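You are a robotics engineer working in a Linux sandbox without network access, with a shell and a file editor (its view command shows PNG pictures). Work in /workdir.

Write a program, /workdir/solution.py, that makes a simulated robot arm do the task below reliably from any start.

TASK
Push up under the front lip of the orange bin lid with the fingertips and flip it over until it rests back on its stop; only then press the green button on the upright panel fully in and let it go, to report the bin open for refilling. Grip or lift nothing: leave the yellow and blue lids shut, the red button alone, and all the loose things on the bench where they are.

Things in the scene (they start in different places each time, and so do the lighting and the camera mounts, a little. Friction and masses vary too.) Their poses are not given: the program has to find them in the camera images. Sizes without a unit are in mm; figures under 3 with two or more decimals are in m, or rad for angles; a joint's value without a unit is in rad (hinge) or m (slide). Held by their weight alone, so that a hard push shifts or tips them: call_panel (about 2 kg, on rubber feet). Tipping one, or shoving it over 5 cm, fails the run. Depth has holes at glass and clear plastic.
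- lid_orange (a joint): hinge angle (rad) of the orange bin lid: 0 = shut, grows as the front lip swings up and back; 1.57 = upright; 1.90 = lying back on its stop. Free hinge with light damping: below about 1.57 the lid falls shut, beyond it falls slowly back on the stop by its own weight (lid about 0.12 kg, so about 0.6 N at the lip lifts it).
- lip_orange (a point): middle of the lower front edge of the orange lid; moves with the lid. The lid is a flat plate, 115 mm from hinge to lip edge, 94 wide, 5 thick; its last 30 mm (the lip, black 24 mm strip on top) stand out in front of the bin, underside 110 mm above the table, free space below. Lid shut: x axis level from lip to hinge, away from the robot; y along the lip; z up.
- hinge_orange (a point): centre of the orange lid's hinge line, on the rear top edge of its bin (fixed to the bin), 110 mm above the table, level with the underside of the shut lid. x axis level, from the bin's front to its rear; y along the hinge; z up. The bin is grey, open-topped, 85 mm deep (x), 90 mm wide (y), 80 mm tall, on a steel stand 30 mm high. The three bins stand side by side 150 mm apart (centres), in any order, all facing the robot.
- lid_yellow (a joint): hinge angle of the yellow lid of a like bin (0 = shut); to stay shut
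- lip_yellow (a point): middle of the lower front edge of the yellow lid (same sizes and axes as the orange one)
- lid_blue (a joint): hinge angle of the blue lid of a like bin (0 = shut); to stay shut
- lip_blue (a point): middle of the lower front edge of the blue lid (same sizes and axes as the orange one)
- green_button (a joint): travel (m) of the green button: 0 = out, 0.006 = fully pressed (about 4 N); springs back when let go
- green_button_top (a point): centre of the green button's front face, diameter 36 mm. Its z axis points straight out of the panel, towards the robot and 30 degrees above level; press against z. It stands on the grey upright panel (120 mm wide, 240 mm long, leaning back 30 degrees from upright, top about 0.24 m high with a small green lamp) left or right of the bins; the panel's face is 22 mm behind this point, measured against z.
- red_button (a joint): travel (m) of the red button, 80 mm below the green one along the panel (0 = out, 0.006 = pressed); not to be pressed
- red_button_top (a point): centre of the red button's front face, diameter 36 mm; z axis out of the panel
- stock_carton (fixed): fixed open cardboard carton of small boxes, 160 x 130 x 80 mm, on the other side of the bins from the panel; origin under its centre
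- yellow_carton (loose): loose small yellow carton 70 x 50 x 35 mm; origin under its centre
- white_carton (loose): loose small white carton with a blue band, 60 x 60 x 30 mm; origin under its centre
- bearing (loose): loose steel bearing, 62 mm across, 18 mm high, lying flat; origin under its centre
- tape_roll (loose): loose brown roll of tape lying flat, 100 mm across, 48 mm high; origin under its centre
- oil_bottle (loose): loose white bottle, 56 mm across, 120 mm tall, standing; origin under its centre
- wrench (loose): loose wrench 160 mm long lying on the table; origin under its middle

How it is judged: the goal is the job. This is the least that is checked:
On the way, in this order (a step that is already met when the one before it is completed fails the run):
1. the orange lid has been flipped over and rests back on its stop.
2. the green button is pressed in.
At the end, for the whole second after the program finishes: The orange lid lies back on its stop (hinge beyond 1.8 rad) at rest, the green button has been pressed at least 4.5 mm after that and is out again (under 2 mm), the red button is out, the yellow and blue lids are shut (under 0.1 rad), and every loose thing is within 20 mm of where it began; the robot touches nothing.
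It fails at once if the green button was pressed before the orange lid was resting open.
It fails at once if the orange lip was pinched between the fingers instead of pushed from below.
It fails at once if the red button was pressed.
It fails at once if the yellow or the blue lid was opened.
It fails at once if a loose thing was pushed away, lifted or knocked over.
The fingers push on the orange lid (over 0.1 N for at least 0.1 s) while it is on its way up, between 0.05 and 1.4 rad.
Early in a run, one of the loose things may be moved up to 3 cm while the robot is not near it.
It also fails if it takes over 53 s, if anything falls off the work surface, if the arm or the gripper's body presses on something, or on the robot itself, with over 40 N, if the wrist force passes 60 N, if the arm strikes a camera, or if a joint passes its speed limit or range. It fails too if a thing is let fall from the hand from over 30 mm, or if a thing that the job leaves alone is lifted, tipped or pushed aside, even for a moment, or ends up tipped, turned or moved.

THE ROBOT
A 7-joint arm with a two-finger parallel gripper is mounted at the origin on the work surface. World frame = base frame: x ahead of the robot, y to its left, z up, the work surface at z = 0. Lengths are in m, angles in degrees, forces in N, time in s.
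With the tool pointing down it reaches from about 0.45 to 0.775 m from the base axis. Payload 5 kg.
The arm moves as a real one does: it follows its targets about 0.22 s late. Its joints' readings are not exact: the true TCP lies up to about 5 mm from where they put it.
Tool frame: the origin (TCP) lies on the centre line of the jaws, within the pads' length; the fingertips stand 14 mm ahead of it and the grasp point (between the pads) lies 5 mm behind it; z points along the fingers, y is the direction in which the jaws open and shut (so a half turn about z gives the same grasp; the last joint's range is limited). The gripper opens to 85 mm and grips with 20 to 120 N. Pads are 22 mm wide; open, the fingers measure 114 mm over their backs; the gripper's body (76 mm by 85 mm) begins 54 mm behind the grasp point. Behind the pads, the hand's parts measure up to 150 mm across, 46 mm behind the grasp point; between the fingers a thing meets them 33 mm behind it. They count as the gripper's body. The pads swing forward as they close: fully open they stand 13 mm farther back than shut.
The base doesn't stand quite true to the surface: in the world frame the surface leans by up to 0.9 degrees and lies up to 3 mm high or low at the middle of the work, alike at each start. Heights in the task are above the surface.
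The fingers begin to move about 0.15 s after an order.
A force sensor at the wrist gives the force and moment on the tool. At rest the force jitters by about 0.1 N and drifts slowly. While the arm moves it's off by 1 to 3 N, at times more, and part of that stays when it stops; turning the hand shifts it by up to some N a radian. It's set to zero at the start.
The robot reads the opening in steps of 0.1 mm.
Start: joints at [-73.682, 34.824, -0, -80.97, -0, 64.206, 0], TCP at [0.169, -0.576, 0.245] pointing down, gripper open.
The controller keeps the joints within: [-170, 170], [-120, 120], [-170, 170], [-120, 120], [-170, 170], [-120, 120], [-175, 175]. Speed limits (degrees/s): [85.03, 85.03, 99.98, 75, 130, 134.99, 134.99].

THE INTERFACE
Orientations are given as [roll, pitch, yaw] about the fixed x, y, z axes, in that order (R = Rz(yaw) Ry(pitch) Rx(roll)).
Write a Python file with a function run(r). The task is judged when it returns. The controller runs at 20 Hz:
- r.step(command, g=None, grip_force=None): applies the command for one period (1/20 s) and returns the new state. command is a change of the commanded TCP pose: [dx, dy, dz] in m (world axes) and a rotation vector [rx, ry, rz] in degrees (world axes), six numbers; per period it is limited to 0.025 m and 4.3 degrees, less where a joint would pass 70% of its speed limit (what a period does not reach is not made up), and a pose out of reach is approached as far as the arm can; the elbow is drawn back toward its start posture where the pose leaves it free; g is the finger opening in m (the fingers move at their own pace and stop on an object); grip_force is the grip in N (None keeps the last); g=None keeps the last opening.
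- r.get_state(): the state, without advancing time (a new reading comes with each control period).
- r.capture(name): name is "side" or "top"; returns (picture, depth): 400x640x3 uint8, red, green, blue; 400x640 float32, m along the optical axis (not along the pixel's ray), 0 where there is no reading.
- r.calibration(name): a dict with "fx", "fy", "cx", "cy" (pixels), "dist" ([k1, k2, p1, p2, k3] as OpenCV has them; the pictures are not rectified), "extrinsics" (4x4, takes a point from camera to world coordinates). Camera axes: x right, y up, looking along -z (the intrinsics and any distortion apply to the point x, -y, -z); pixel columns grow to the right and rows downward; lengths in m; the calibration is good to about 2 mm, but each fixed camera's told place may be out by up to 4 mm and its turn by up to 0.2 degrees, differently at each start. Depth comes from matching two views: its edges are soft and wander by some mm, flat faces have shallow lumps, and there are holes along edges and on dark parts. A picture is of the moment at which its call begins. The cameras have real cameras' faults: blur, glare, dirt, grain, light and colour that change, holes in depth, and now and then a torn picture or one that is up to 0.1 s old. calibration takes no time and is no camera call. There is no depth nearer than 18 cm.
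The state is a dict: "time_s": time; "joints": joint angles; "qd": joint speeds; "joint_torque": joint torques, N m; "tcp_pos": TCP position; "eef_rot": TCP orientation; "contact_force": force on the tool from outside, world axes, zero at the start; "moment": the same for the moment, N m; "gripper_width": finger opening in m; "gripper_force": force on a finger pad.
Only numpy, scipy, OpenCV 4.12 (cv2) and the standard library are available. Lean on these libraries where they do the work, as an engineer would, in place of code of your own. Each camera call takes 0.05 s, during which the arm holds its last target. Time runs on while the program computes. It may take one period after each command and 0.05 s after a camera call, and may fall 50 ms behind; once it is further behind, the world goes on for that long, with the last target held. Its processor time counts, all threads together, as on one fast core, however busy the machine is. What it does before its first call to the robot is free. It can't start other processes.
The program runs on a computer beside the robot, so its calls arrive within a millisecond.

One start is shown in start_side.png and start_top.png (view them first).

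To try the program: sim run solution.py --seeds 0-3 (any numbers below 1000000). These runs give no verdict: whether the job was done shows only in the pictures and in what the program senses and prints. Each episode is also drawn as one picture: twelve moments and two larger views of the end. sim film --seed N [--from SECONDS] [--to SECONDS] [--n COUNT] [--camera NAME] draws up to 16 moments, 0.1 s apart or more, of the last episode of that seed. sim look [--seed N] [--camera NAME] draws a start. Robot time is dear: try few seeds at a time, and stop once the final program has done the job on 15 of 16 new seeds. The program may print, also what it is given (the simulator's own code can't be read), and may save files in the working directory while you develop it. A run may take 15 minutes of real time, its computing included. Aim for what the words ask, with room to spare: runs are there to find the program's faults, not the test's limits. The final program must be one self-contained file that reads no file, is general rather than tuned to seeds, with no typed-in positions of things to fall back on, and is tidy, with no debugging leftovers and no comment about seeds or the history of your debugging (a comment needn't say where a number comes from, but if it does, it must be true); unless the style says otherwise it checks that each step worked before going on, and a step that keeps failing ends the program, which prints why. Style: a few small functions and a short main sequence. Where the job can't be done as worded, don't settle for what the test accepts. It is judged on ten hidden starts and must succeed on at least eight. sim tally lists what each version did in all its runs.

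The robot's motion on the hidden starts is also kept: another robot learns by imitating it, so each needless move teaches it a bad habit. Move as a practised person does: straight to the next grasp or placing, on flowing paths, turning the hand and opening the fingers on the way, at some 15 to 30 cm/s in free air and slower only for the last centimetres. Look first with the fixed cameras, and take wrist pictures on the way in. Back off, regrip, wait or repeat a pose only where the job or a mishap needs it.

View /workdir/start_side.png

View /workdir/start_top.png

```bash
cd /workdir; ls -la; sim --help; sim run --help; sim film --help; sim look --help; nproc; python3 -V
```

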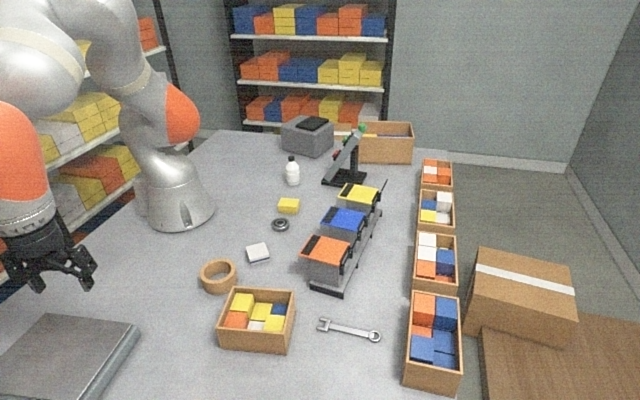

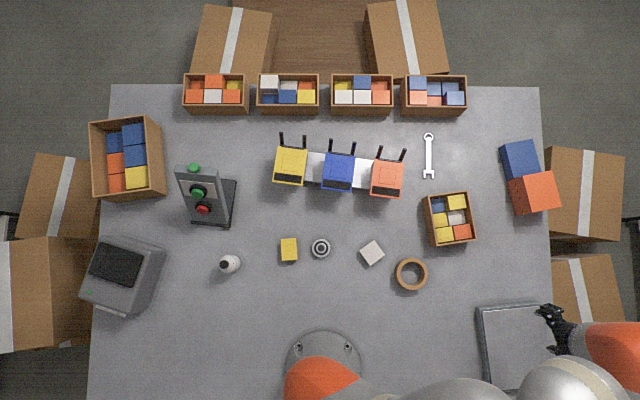

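```text
total 840
drwxr-xr-x  3 agent agent   4096 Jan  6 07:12 .
drwxr-xr-x 23 root  root    4096 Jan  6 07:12 ..
drwxr-xr-x  2 agent agent   4096 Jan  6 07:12 pics
-rw-r--r--  1 agent agent 408393 Jan  1  1970 start_side.png
-rw-r--r--  1 agent agent 437923 Jan  1  1970 start_top.png
usage: sim [-h] {run,look,film,tally} ...

positional arguments:
  {run,look,film,tally}

options:
  -h, --help            show this help message and exit
usage: sim run [-h] [--seeds SEEDS] [--film] program

positional arguments:
  program

options:
  -h, --help     show this help message and exit
  --seeds SEEDS
  --film
usage: sim film [-h] [--seed SEED] [--from START] [--to STOP] [--n N]
                [--camera CAMERA]

options:
  -h, --help       show this help message and exit
  --seed SEED
  --from START
  --to STOP
  --n N
  --camera CAMERA
usage: sim look [-h] [--seed SEED] [--camera CAMERA]

options:
  -h, --help       show this help message and exit
  --seed SEED
  --camera CAMERA
4
Python 3.13.15
```

```bash
cd /workdir; mkdir -p data; cat > probe.py <<'E'
import numpy as np, pickle, os
def run(r):
    d={'state':r.get_state()}
    for n in ('top','side'):
        d[n]=[r.capture(n) for _ in range(4)]
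        d['cal_'+n]=r.calibration(n)
    k=len(os.listdir('data'))
    import hashlib
    h=hashlib.md5(d['top'][0][0].tobytes()).hexdigest()[:6]
    pickle.dump(d,open(f'data/{h}.pkl','wb'))
    print(h,d['state'],d['cal_top'],d['cal_side'])
E
sim run probe.py --seeds 0-5; ls data pics
```

```text
seed 0: ran (1.7 s)
  peaks (forces smoothed over 0.04 s; joint_speed as a share of its limit): {'wrist_N': 0.03, 'joint_speed': 0.0}
  printed:
    0eaa98 {'time_s': 0.0, 'joints': array([-7.36824603e+01,  3.48243321e+01,  1.80243319e-04, -8.09703367e+01,
           -6.27207813e-06,  6.42054542e+01,  1.80669922e-04]), 'qd': array([-0.09109675, -0.03425993, -0.06921087, -0.00684679,  0.04605636,
            0.11595437,  0.01601174]), 'joint_torque': array([ 5.81267522e-02, -5.86132269e+01, -5.03460651e-01,  2.36660639e+01,
           -6.36454332e-01,  5.12402800e-02,  1.30988486e-02]), 'tcp_pos': array([ 0.16857494, -0.57582078,  0.24532191]), 'eef_rot': array([-1.79999903e+02,  1.23024089e-04, -7.36824902e+01]), 'contact_force': array([0., 0., 0.]), 'moment': array([-0.00142449, -0.00092141, -0.00214265]), 'gripper_force': 0.0, 'gripper_width': 0.085426} {'fx': 392.82, 'fy': 392.22, 'cx': 321.86, 'cy': 203.25, 'dist': array([-0.05363,  0.0599 ,  0.00045,  0.00134, -0.0205 ]), 'extrinsics': array([[-0.00591295,  0.98725651, -0.15902709,  0.33949399],
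           [-0.99987865, -0.00354505,  0.01516949,  0.01535403],
           [ 0.01441242,  0.15909749,  0.98715767,  1.25674199],
           [ 0.        ,  0.        ,  0.        ,  1.        ]])} {'fx': 366.47777777777776, 'fy': 366.47777777777776, 'cx': 319.5, 'cy': 199.5, 'dist': array([-0.05,  0.06,  0.  ,  0.  ,  0.  ]), 'extrinsics': array([[ 0.96226039, -0.15894041,  0.22089114,  0.77492136],
           [ 0.2719859 ,  0.53527134, -0.79969261, -0.90899546],
           [ 0.00886677,  0.82959179,  0.55829996,  0.76617195],
           [ 0.        ,  0.        ,  0.        ,  1.        ]])}
seed 1: ran (1.7 s)
  peaks (forces smoothed over 0.04 s; joint_speed as a share of its limit): {'wrist_N': 0.03, 'joint_speed': 0.0}
  printed:
    dab95b {'time_s': 0.0, 'joints': array([-7.36823453e+01,  3.48244374e+01,  1.98820093e-05, -8.09704512e+01,
            2.62106849e-05,  6.42057584e+01, -4.66127205e-05]), 'qd': array([-0.07856792, -0.00244119,  0.09425206,  0.06727316,  0.0568112 ,
            0.05091996,  0.040558  ]), 'joint_torque': array([ 6.00405668e-02, -5.85989863e+01, -4.96614676e-01,  2.36830158e+01,
           -6.23768988e-01,  5.67096673e-02,  1.28758792e-02]), 'tcp_pos': array([ 0.168574  , -0.5758183 ,  0.24532009]), 'eef_rot': array([-1.79999965e+02,  6.47013571e-04, -7.36822937e+01]), 'contact_force': array([0., 0., 0.]), 'moment': array([ 0.00211439, -0.00483763,  0.00143126]), 'gripper_force': 0.0, 'gripper_width': 0.085426} {'fx': 392.82, 'fy': 392.22, 'cx': 321.86, 'cy': 203.25, 'dist': array([-0.05363,  0.0599 ,  0.00045,  0.00134, -0.0205 ]), 'extrinsics': array([[-0.01999969,  0.98567658, -0.16745655,  0.32440625],
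           [-0.99975354, -0.01810183,  0.01285239,  0.02545269],
           [ 0.00963703,  0.16767232,  0.98579568,  1.27922845],
           [ 0.        ,  0.        ,  0.        ,  1.        ]])} {'fx': 366.47777777777776, 'fy': 366.47777777777776, 'cx': 319.5, 'cy': 199.5, 'dist': array([-0.05,  0.06,  0.  ,  0.  ,  0.  ]), 'extrinsics': array([[ 0.96718739, -0.12519331,  0.22107733,  0.77439776],
           [ 0.25297309,  0.55510108, -0.79238084, -0.8942832 ],
           [-0.02351949,  0.82230738,  0.56855731,  0.78016656],
           [ 0.        ,  0.        ,  0.        ,  1.        ]])}
seed 2: ran (1.7 s)
  peaks (forces smoothed over 0.04 s; joint_speed as a share of its limit): {'wrist_N': 0.03, 'joint_speed': 0.0}
  printed:
    1415a3 {'time_s': 0.0, 'joints': array([-7.36821905e+01,  3.48244414e+01,  9.38377889e-05, -8.09703475e+01,
           -9.88937549e-05,  6.42058506e+01,  3.00200566e-05]), 'qd': array([ 0.04799041,  0.03174328,  0.05309136, -0.06930871,  0.04623453,
            0.00720311,  0.01407359]), 'joint_torque': array([ 5.78698463e-02, -5.86120575e+01, -5.17898376e-01,  2.36659086e+01,
           -6.32552968e-01,  5.22067691e-02, -2.30460972e-03]), 'tcp_pos': array([ 0.16857581, -0.57581815,  0.2453207 ]), 'eef_rot': array([ 1.79999965e+02,  6.39465499e-04, -7.36821004e+01]), 'contact_force': array([0., 0., 0.]), 'moment': array([ 0.0005325 ,  0.0027781 , -0.00151306]), 'gripper_force': 0.0, 'gripper_width': 0.085426} {'fx': 392.82, 'fy': 392.22, 'cx': 321.86, 'cy': 203.25, 'dist': array([-0.05363,  0.0599 ,  0.00045,  0.00134, -0.0205 ]), 'extrinsics': array([[ 0.01468382,  0.98665974, -0.16213251,  0.33407507],
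           [-0.99908177,  0.02100486,  0.03734179,  0.04340151],
           [ 0.04024921,  0.16143532,  0.98606219,  1.28210372],
           [ 0.        ,  0.        ,  0.        ,  1.        ]])} {'fx': 366.47777777777776, 'fy': 366.47777777777776, 'cx': 319.5, 'cy': 199.5, 'dist': array([-0.05,  0.06,  0.  ,  0.  ,  0.  ]), 'extrinsics': array([[ 0.96351227, -0.16667369,  0.20943729,  0.77006553],
           [ 0.26745985,  0.56895233, -0.77766218, -0.89131776],
           [ 0.01045599,  0.80530312,  0.59277108,  0.80152364],
           [ 0.        ,  0.        ,  0.        ,  1.        ]])}
seed 3: ran (1.7 s)
  peaks (forces smoothed over 0.04 s; joint_speed as a share of its limit): {'wrist_N': 0.03, 'joint_speed': 0.0}
  printed:
    6b7fc7 {'time_s': 0.0, 'joints': array([-7.36823020e+01,  3.48244207e+01, -2.10117748e-05, -8.09703605e+01,
            1.80972648e-04,  6.42056978e+01,  6.62791185e-05]), 'qd': array([ 0.0032677 ,  0.04865285, -0.01516187, -0.04936019,  0.00472525,
           -0.06624555,  0.00290053]), 'joint_torque': array([ 7.23277653e-02, -5.86059763e+01, -5.10463517e-01,  2.36529033e+01,
           -6.32923198e-01,  6.04723696e-02,  1.58479529e-02]), 'tcp_pos': array([ 0.16857501, -0.57581911,  0.24532083]), 'eef_rot': array([-1.79999849e+02,  4.79003459e-04, -7.36824643e+01]), 'contact_force': array([0., 0., 0.]), 'moment': array([-0.00140722, -0.00195629, -0.00299151]), 'gripper_force': 0.0, 'gripper_width': 0.085426} {'fx': 392.82, 'fy': 392.22, 'cx': 321.86, 'cy': 203.25, 'dist': array([-0.05363,  0.0599 ,  0.00045,  0.00134, -0.0205 ]), 'extrinsics': array([[ 2.31691241e-02,  9.90857675e-01, -1.32906961e-01,
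             3.47333948e-01],
           [-9.99722629e-01,  2.35251871e-02,  1.10915537e-03,
             2.64968600e-02],
           [ 4.22567622e-03,  1.32844398e-01,  9.91127898e-01,
             1.28367912e+00],
           [ 0.00000000e+00,  0.00000000e+00,  0.00000000e+00,
             1.00000000e+00]])} {'fx': 366.47777777777776, 'fy': 366.47777777777776, 'cx': 319.5, 'cy': 199.5, 'dist': array([-0.05,  0.06,  0.  ,  0.  ,  0.  ]), 'extrinsics': array([[ 0.9623494 , -0.15821729,  0.22102244,  0.75451346],
           [ 0.27174164,  0.54106152, -0.79586991, -0.88706345],
           [ 0.00633365,  0.82596593,  0.56368445,  0.76560094],
           [ 0.        ,  0.        ,  0.        ,  1.        ]])}
seed 4: ran (1.7 s)
  peaks (forces smoothed over 0.04 s; joint_speed as a share of its limit): {'wrist_N': 0.03, 'joint_speed': 0.0}
  printed:
    f625bb {'time_s': 0.0, 'joints': array([-7.36823182e+01,  3.48244423e+01,  6.13670730e-05, -8.09702683e+01,
            5.01971800e-05,  6.42056899e+01, -1.83251853e-04]), 'qd': array([-0.03019067, -0.03682339, -0.0375878 ,  0.01335976,  0.03758536,
           -0.03127718,  0.00267838]), 'joint_torque': array([ 6.29803323e-02, -5.86235825e+01, -5.15667494e-01,  2.36685202e+01,
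           -6.39401422e-01,  7.09542267e-02, -5.75439282e-03]), 'tcp_pos': array([ 0.16857527, -0.5758198 ,  0.24532119]), 'eef_rot': array([-1.79999920e+02,  4.00557841e-04, -7.36821064e+01]), 'contact_force': array([0., 0., 0.]), 'moment': array([ 0.00555648, -0.00399089,  0.00596702]), 'gripper_force': 0.0, 'gripper_width': 0.085426} {'fx': 392.82, 'fy': 392.22, 'cx': 321.86, 'cy': 203.25, 'dist': array([-0.05363,  0.0599 ,  0.00045,  0.00134, -0.0205 ]), 'extrinsics': array([[ 1.32079309e-02,  9.85465837e-01, -1.69359486e-01,
             3.25041537e-01],
           [-9.99912299e-01,  1.28523764e-02, -3.19553789e-03,
             1.26942581e-02],
           [-9.72421553e-04,  1.69386839e-01,  9.85549163e-01,
             1.28365226e+00],
           [ 0.00000000e+00,  0.00000000e+00,  0.00000000e+00,
             1.00000000e+00]])} {'fx': 366.47777777777776, 'fy': 366.47777777777776, 'cx': 319.5, 'cy': 199.5, 'dist': array([-0.05,  0.06,  0.  ,  0.  ,  0.  ]), 'extrinsics': array([[ 0.95150059, -0.17427265,  0.25352647,  0.79008744],
           [ 0.30764431,  0.53559505, -0.78644321, -0.920555  ],
           [ 0.00126803,  0.82629715,  0.56323299,  0.79502038],
           [ 0.        ,  0.        ,  0.        ,  1.        ]])}
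seed 5: ran (1.7 s)
  peaks (forces smoothed over 0.04 s; joint_speed as a share of its limit): {'wrist_N': 0.03, 'joint_speed': 0.0}
  printed:
    cfa5c6 {'time_s': 0.0, 'joints': array([-7.36822934e+01,  3.48243203e+01,  3.14676477e-05, -8.09705359e+01,
            7.20410252e-05,  6.42055455e+01, -2.18079225e-04]), 'qd': array([-0.04744261, -0.07472385,  0.0278001 , -0.00818241,  0.04249101,
           -0.12217427, -0.04699657]), 'joint_torque': array([ 6.89200501e-02, -5.86270413e+01, -5.02615760e-01,  2.36463485e+01,
           -6.41971172e-01,  4.86701397e-02,  1.89102214e-02]), 'tcp_pos': array([ 0.168575  , -0.57581865,  0.24532078]), 'eef_rot': array([-1.79999917e+02,  4.01703230e-04, -7.36820808e+01]), 'contact_force': array([0., 0., 0.]), 'moment': array([-0.00046959,  0.00125693,  0.00201488]), 'gripper_force': 0.0, 'gripper_width': 0.085426} {'fx': 392.82, 'fy': 392.22, 'cx': 321.86, 'cy': 203.25, 'dist': array([-0.05363,  0.0599 ,  0.00045,  0.00134, -0.0205 ]), 'extrinsics': array([[-0.01480469,  0.98791782, -0.15426988,  0.33334242],
           [-0.99946551, -0.01012383,  0.03108366,  0.03783994],
           [ 0.0291463 ,  0.15464761,  0.98753968,  1.27044357],
           [ 0.        ,  0.        ,  0.        ,  1.        ]])} {'fx': 366.47777777777776, 'fy': 366.47777777777776, 'cx': 319.5, 'cy': 199.5, 'dist': array([-0.05,  0.06,  0.  ,  0.  ,  0.  ]), 'extrinsics': array([[ 0.96812629, -0.12241796,  0.21850706,  0.75851259],
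           [ 0.24954607,  0.5460218 , -0.79974181, -0.89734415],
           [-0.02140686,  0.82877864,  0.55916698,  0.78450143],
           [ 0.        ,  0.        ,  0.        ,  1.        ]])}
6 run
data:
0eaa98.pkl
1415a3.pkl
6b7fc7.pkl
cfa5c6.pkl
dab95b.pkl
f625bb.pkl

pics:
```

```bash
cd /workdir; cd data; i=0; for h in 0eaa98 dab95b 1415a3 6b7fc7 f625bb cfa5c6; do mv $h.pkl s$i.pkl; i=$((i+1)); done; cd ..
cat > v.py <<'E'
import pickle,cv2,numpy as np
D=[pickle.load(open(f'data/s{i}.pkl','rb')) for i in range(6)]
for n in ('top','side'):
    ims=[d[n][0][0][...,::-1] for d in D]
    cv2.imwrite(f'pics/{n}_all.png',np.vstack([np.hstack(ims[i:i+2]) for i in (0,2,4)]))
d=D[0]
rows=[]
for n,(a,b,c,e) in (('top',(110,280,150,450)),('side',(110,310,200,500))):
    im,z=d[n][0]
    zz=z[a:b,c:e]; lo,hi=np.percentile(zz[zz>0],[1,95])
    col=cv2.applyColorMap(np.clip((zz-lo)/(hi-lo)*255,0,255).astype('u1'),cv2.COLORMAP_TURBO); col[zz==0]=0
    rows.append(cv2.resize(np.hstack([im[a:b,c:e,::-1],col]),None,fx=3,fy=3,interpolation=cv2.INTER_NEAREST))
cv2.imwrite('pics/z.png',np.vstack(rows))
E
python3 v.py
```

View /workdir/pics/top_all.png

View /workdir/pics/side_all.png

View /workdir/pics/z.png

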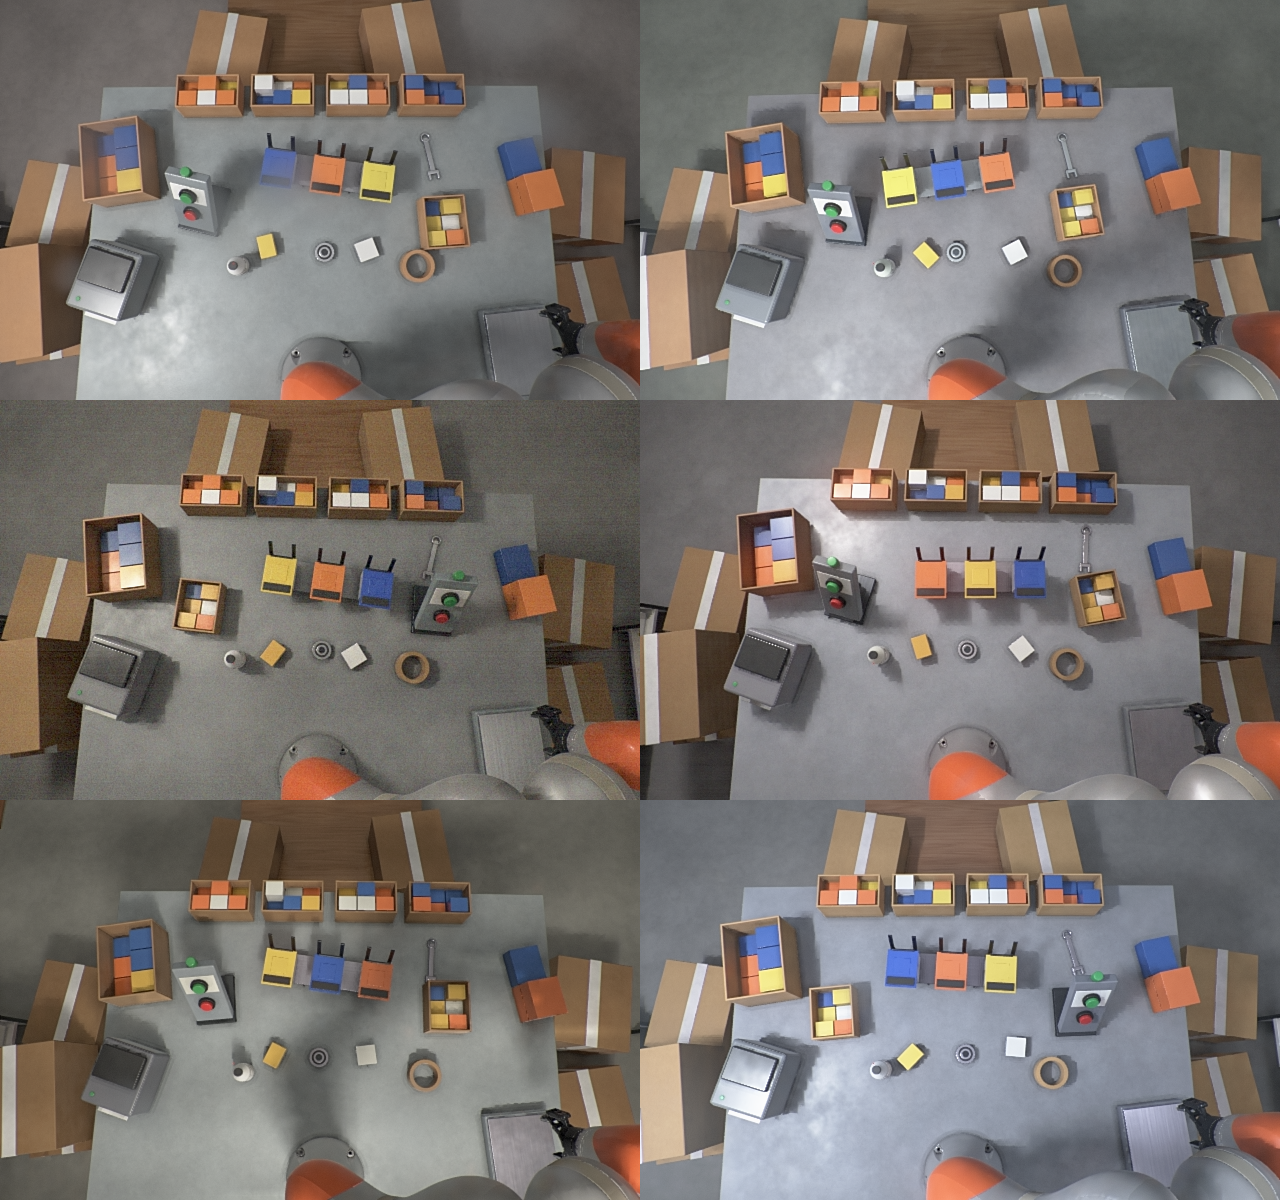

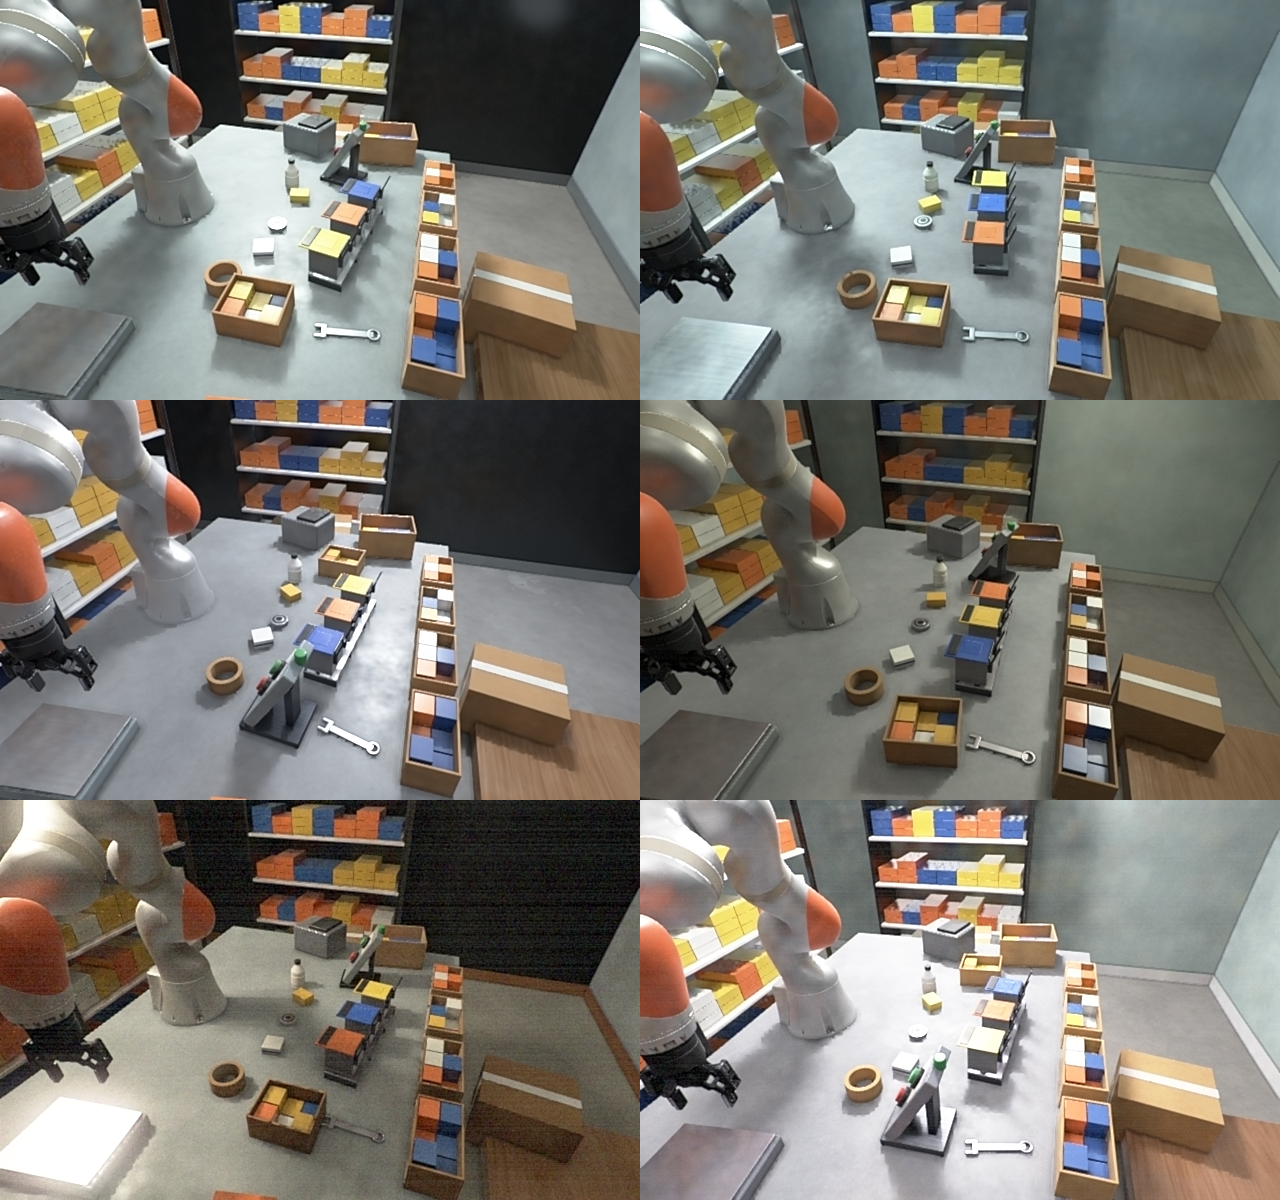

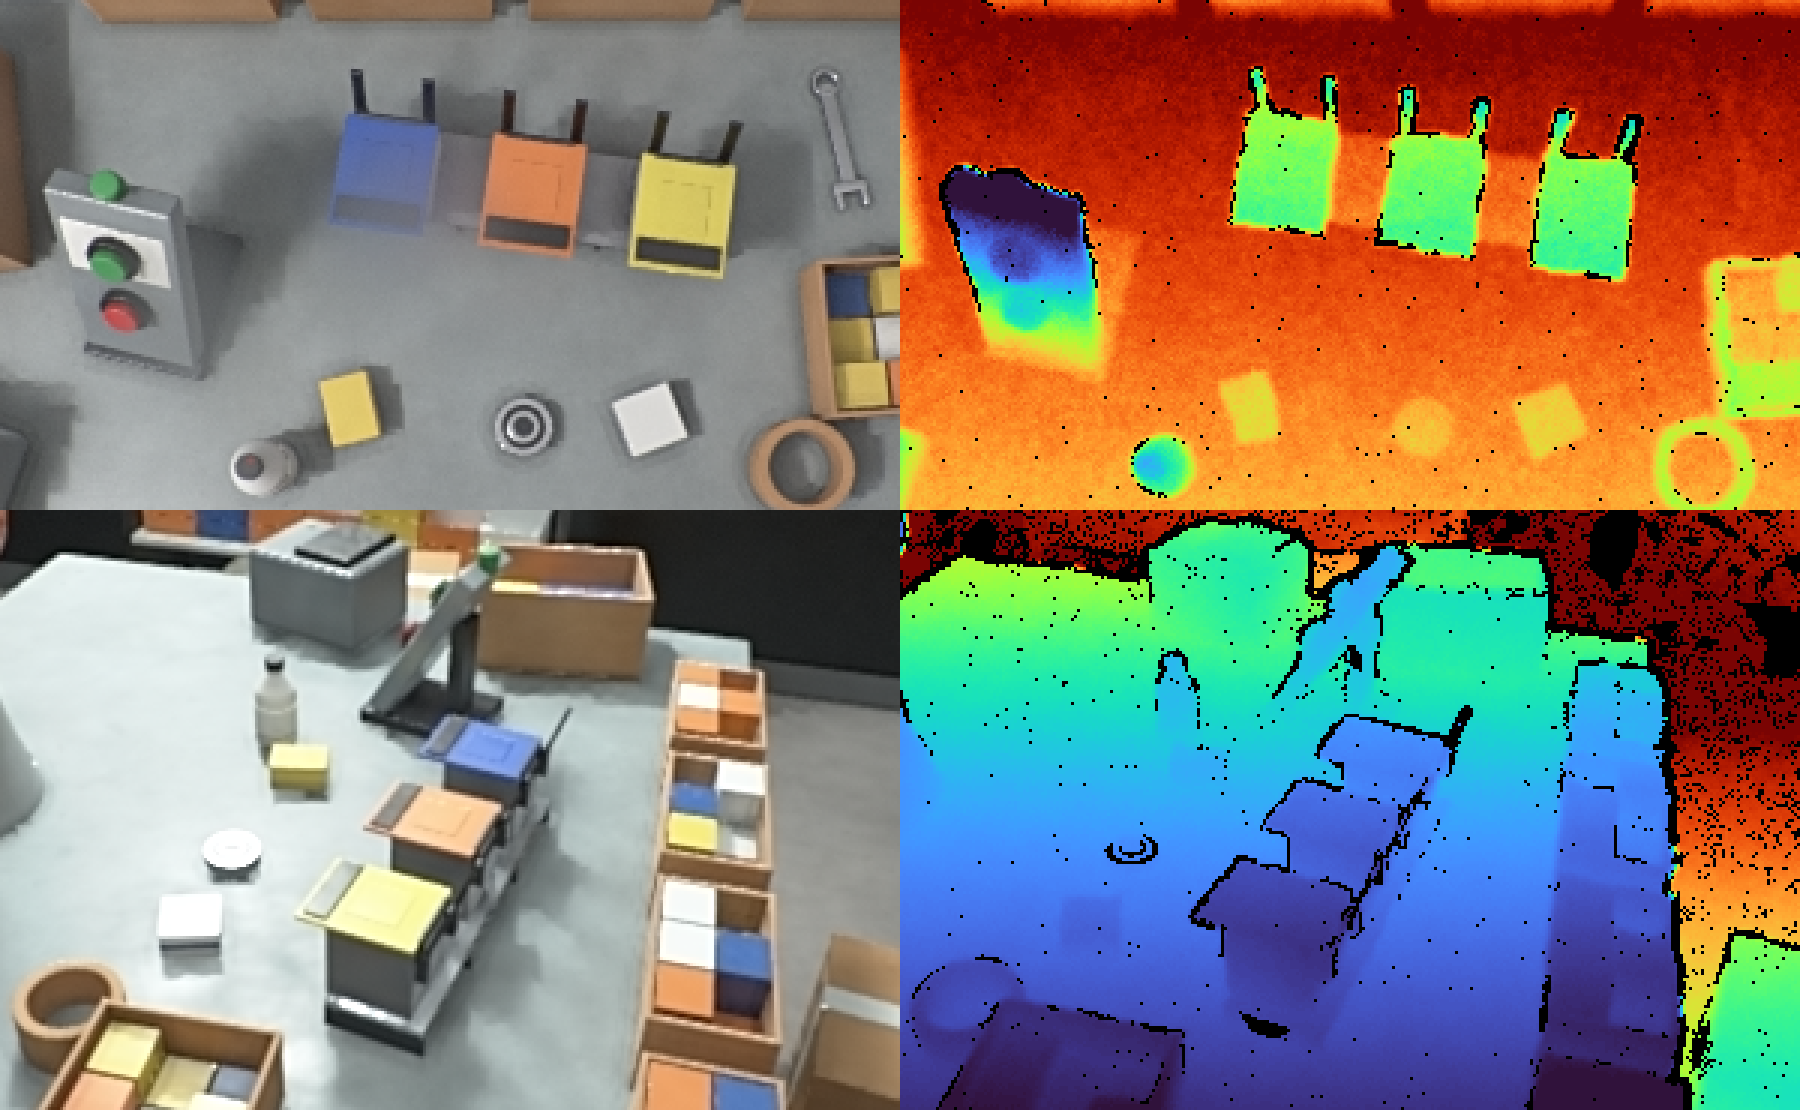

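```bash
cd /workdir; cat > v2.py <<'E'
import pickle,cv2,numpy as np
def cloud(z,c):
    v,u=np.mgrid[:400,:640]
    K=np.array([[c['fx'],0,c['cx']],[0,c['fy'],c['cy']],[0,0,1]])
    n=cv2.undistortPoints(np.stack([u,v],-1).reshape(-1,1,2).astype('f4'),K,np.array(c['dist'])).reshape(400,640,2)
    p=np.stack([n[...,0]*z,-n[...,1]*z,-z],-1); E=np.array(c['extrinsics'])
    return p@E[:3,:3].T+E[:3,3]
import matplotlib; matplotlib.use('Agg'); import matplotlib.pyplot as plt
f,ax=plt.subplots(3,2,figsize=(18,15))
for i in range(6):
    d=pickle.load(open(f'data/s{i}.pkl','rb'))
    Z=np.array([x[1] for x in d['top']]); z=np.median(Z,0)
    P=cloud(z,d['cal_top']); im=d['top'][0][0]
    m=(z>0)&(P[...,0]>.2)&(P[...,0]<.85)&(abs(P[...,1])<.6)
    T=P[m&(abs(P[...,2])<.015)]; A=np.c_[T[:,:2],np.ones(len(T))]; k=np.linalg.lstsq(A,T[:,2],rcond=None)[0]
    print(i,k,np.std(A@k-T[:,2]),np.std((Z[0]-Z[1])[m&(Z>0).all(0)])/1.414)
    S=cloud(d['side'][0][1],d['cal_side']); S=S[(d['side'][0][1]>0)&(S[...,0]>.2)&(S[...,0]<.85)&(abs(S[...,1])<.6)&(abs(S[...,2])<.015)]
    print('  side',np.linalg.lstsq(np.c_[S[:,:2],np.ones(len(S))],S[:,2],rcond=None)[0])
    a=ax.flat[i]; o=np.argsort(P[m][:,2]); a.scatter(-P[m][o,1],P[m][o,0],c=im[m][o]/255,s=6,marker='s'); a.set_aspect('equal'); a.grid()
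plt.tight_layout(); plt.savefig('pics/w.png')
E
python3 v2.py; pip list 2>/dev/null
```

```text
Traceback (most recent call last):
  File "/workdir/v2.py", line 8, in <module>
    import matplotlib; matplotlib.use('Agg'); import matplotlib.pyplot as plt
    ^^^^^^^^^^^^^^^^^
ModuleNotFoundError: No module named 'matplotlib'
```

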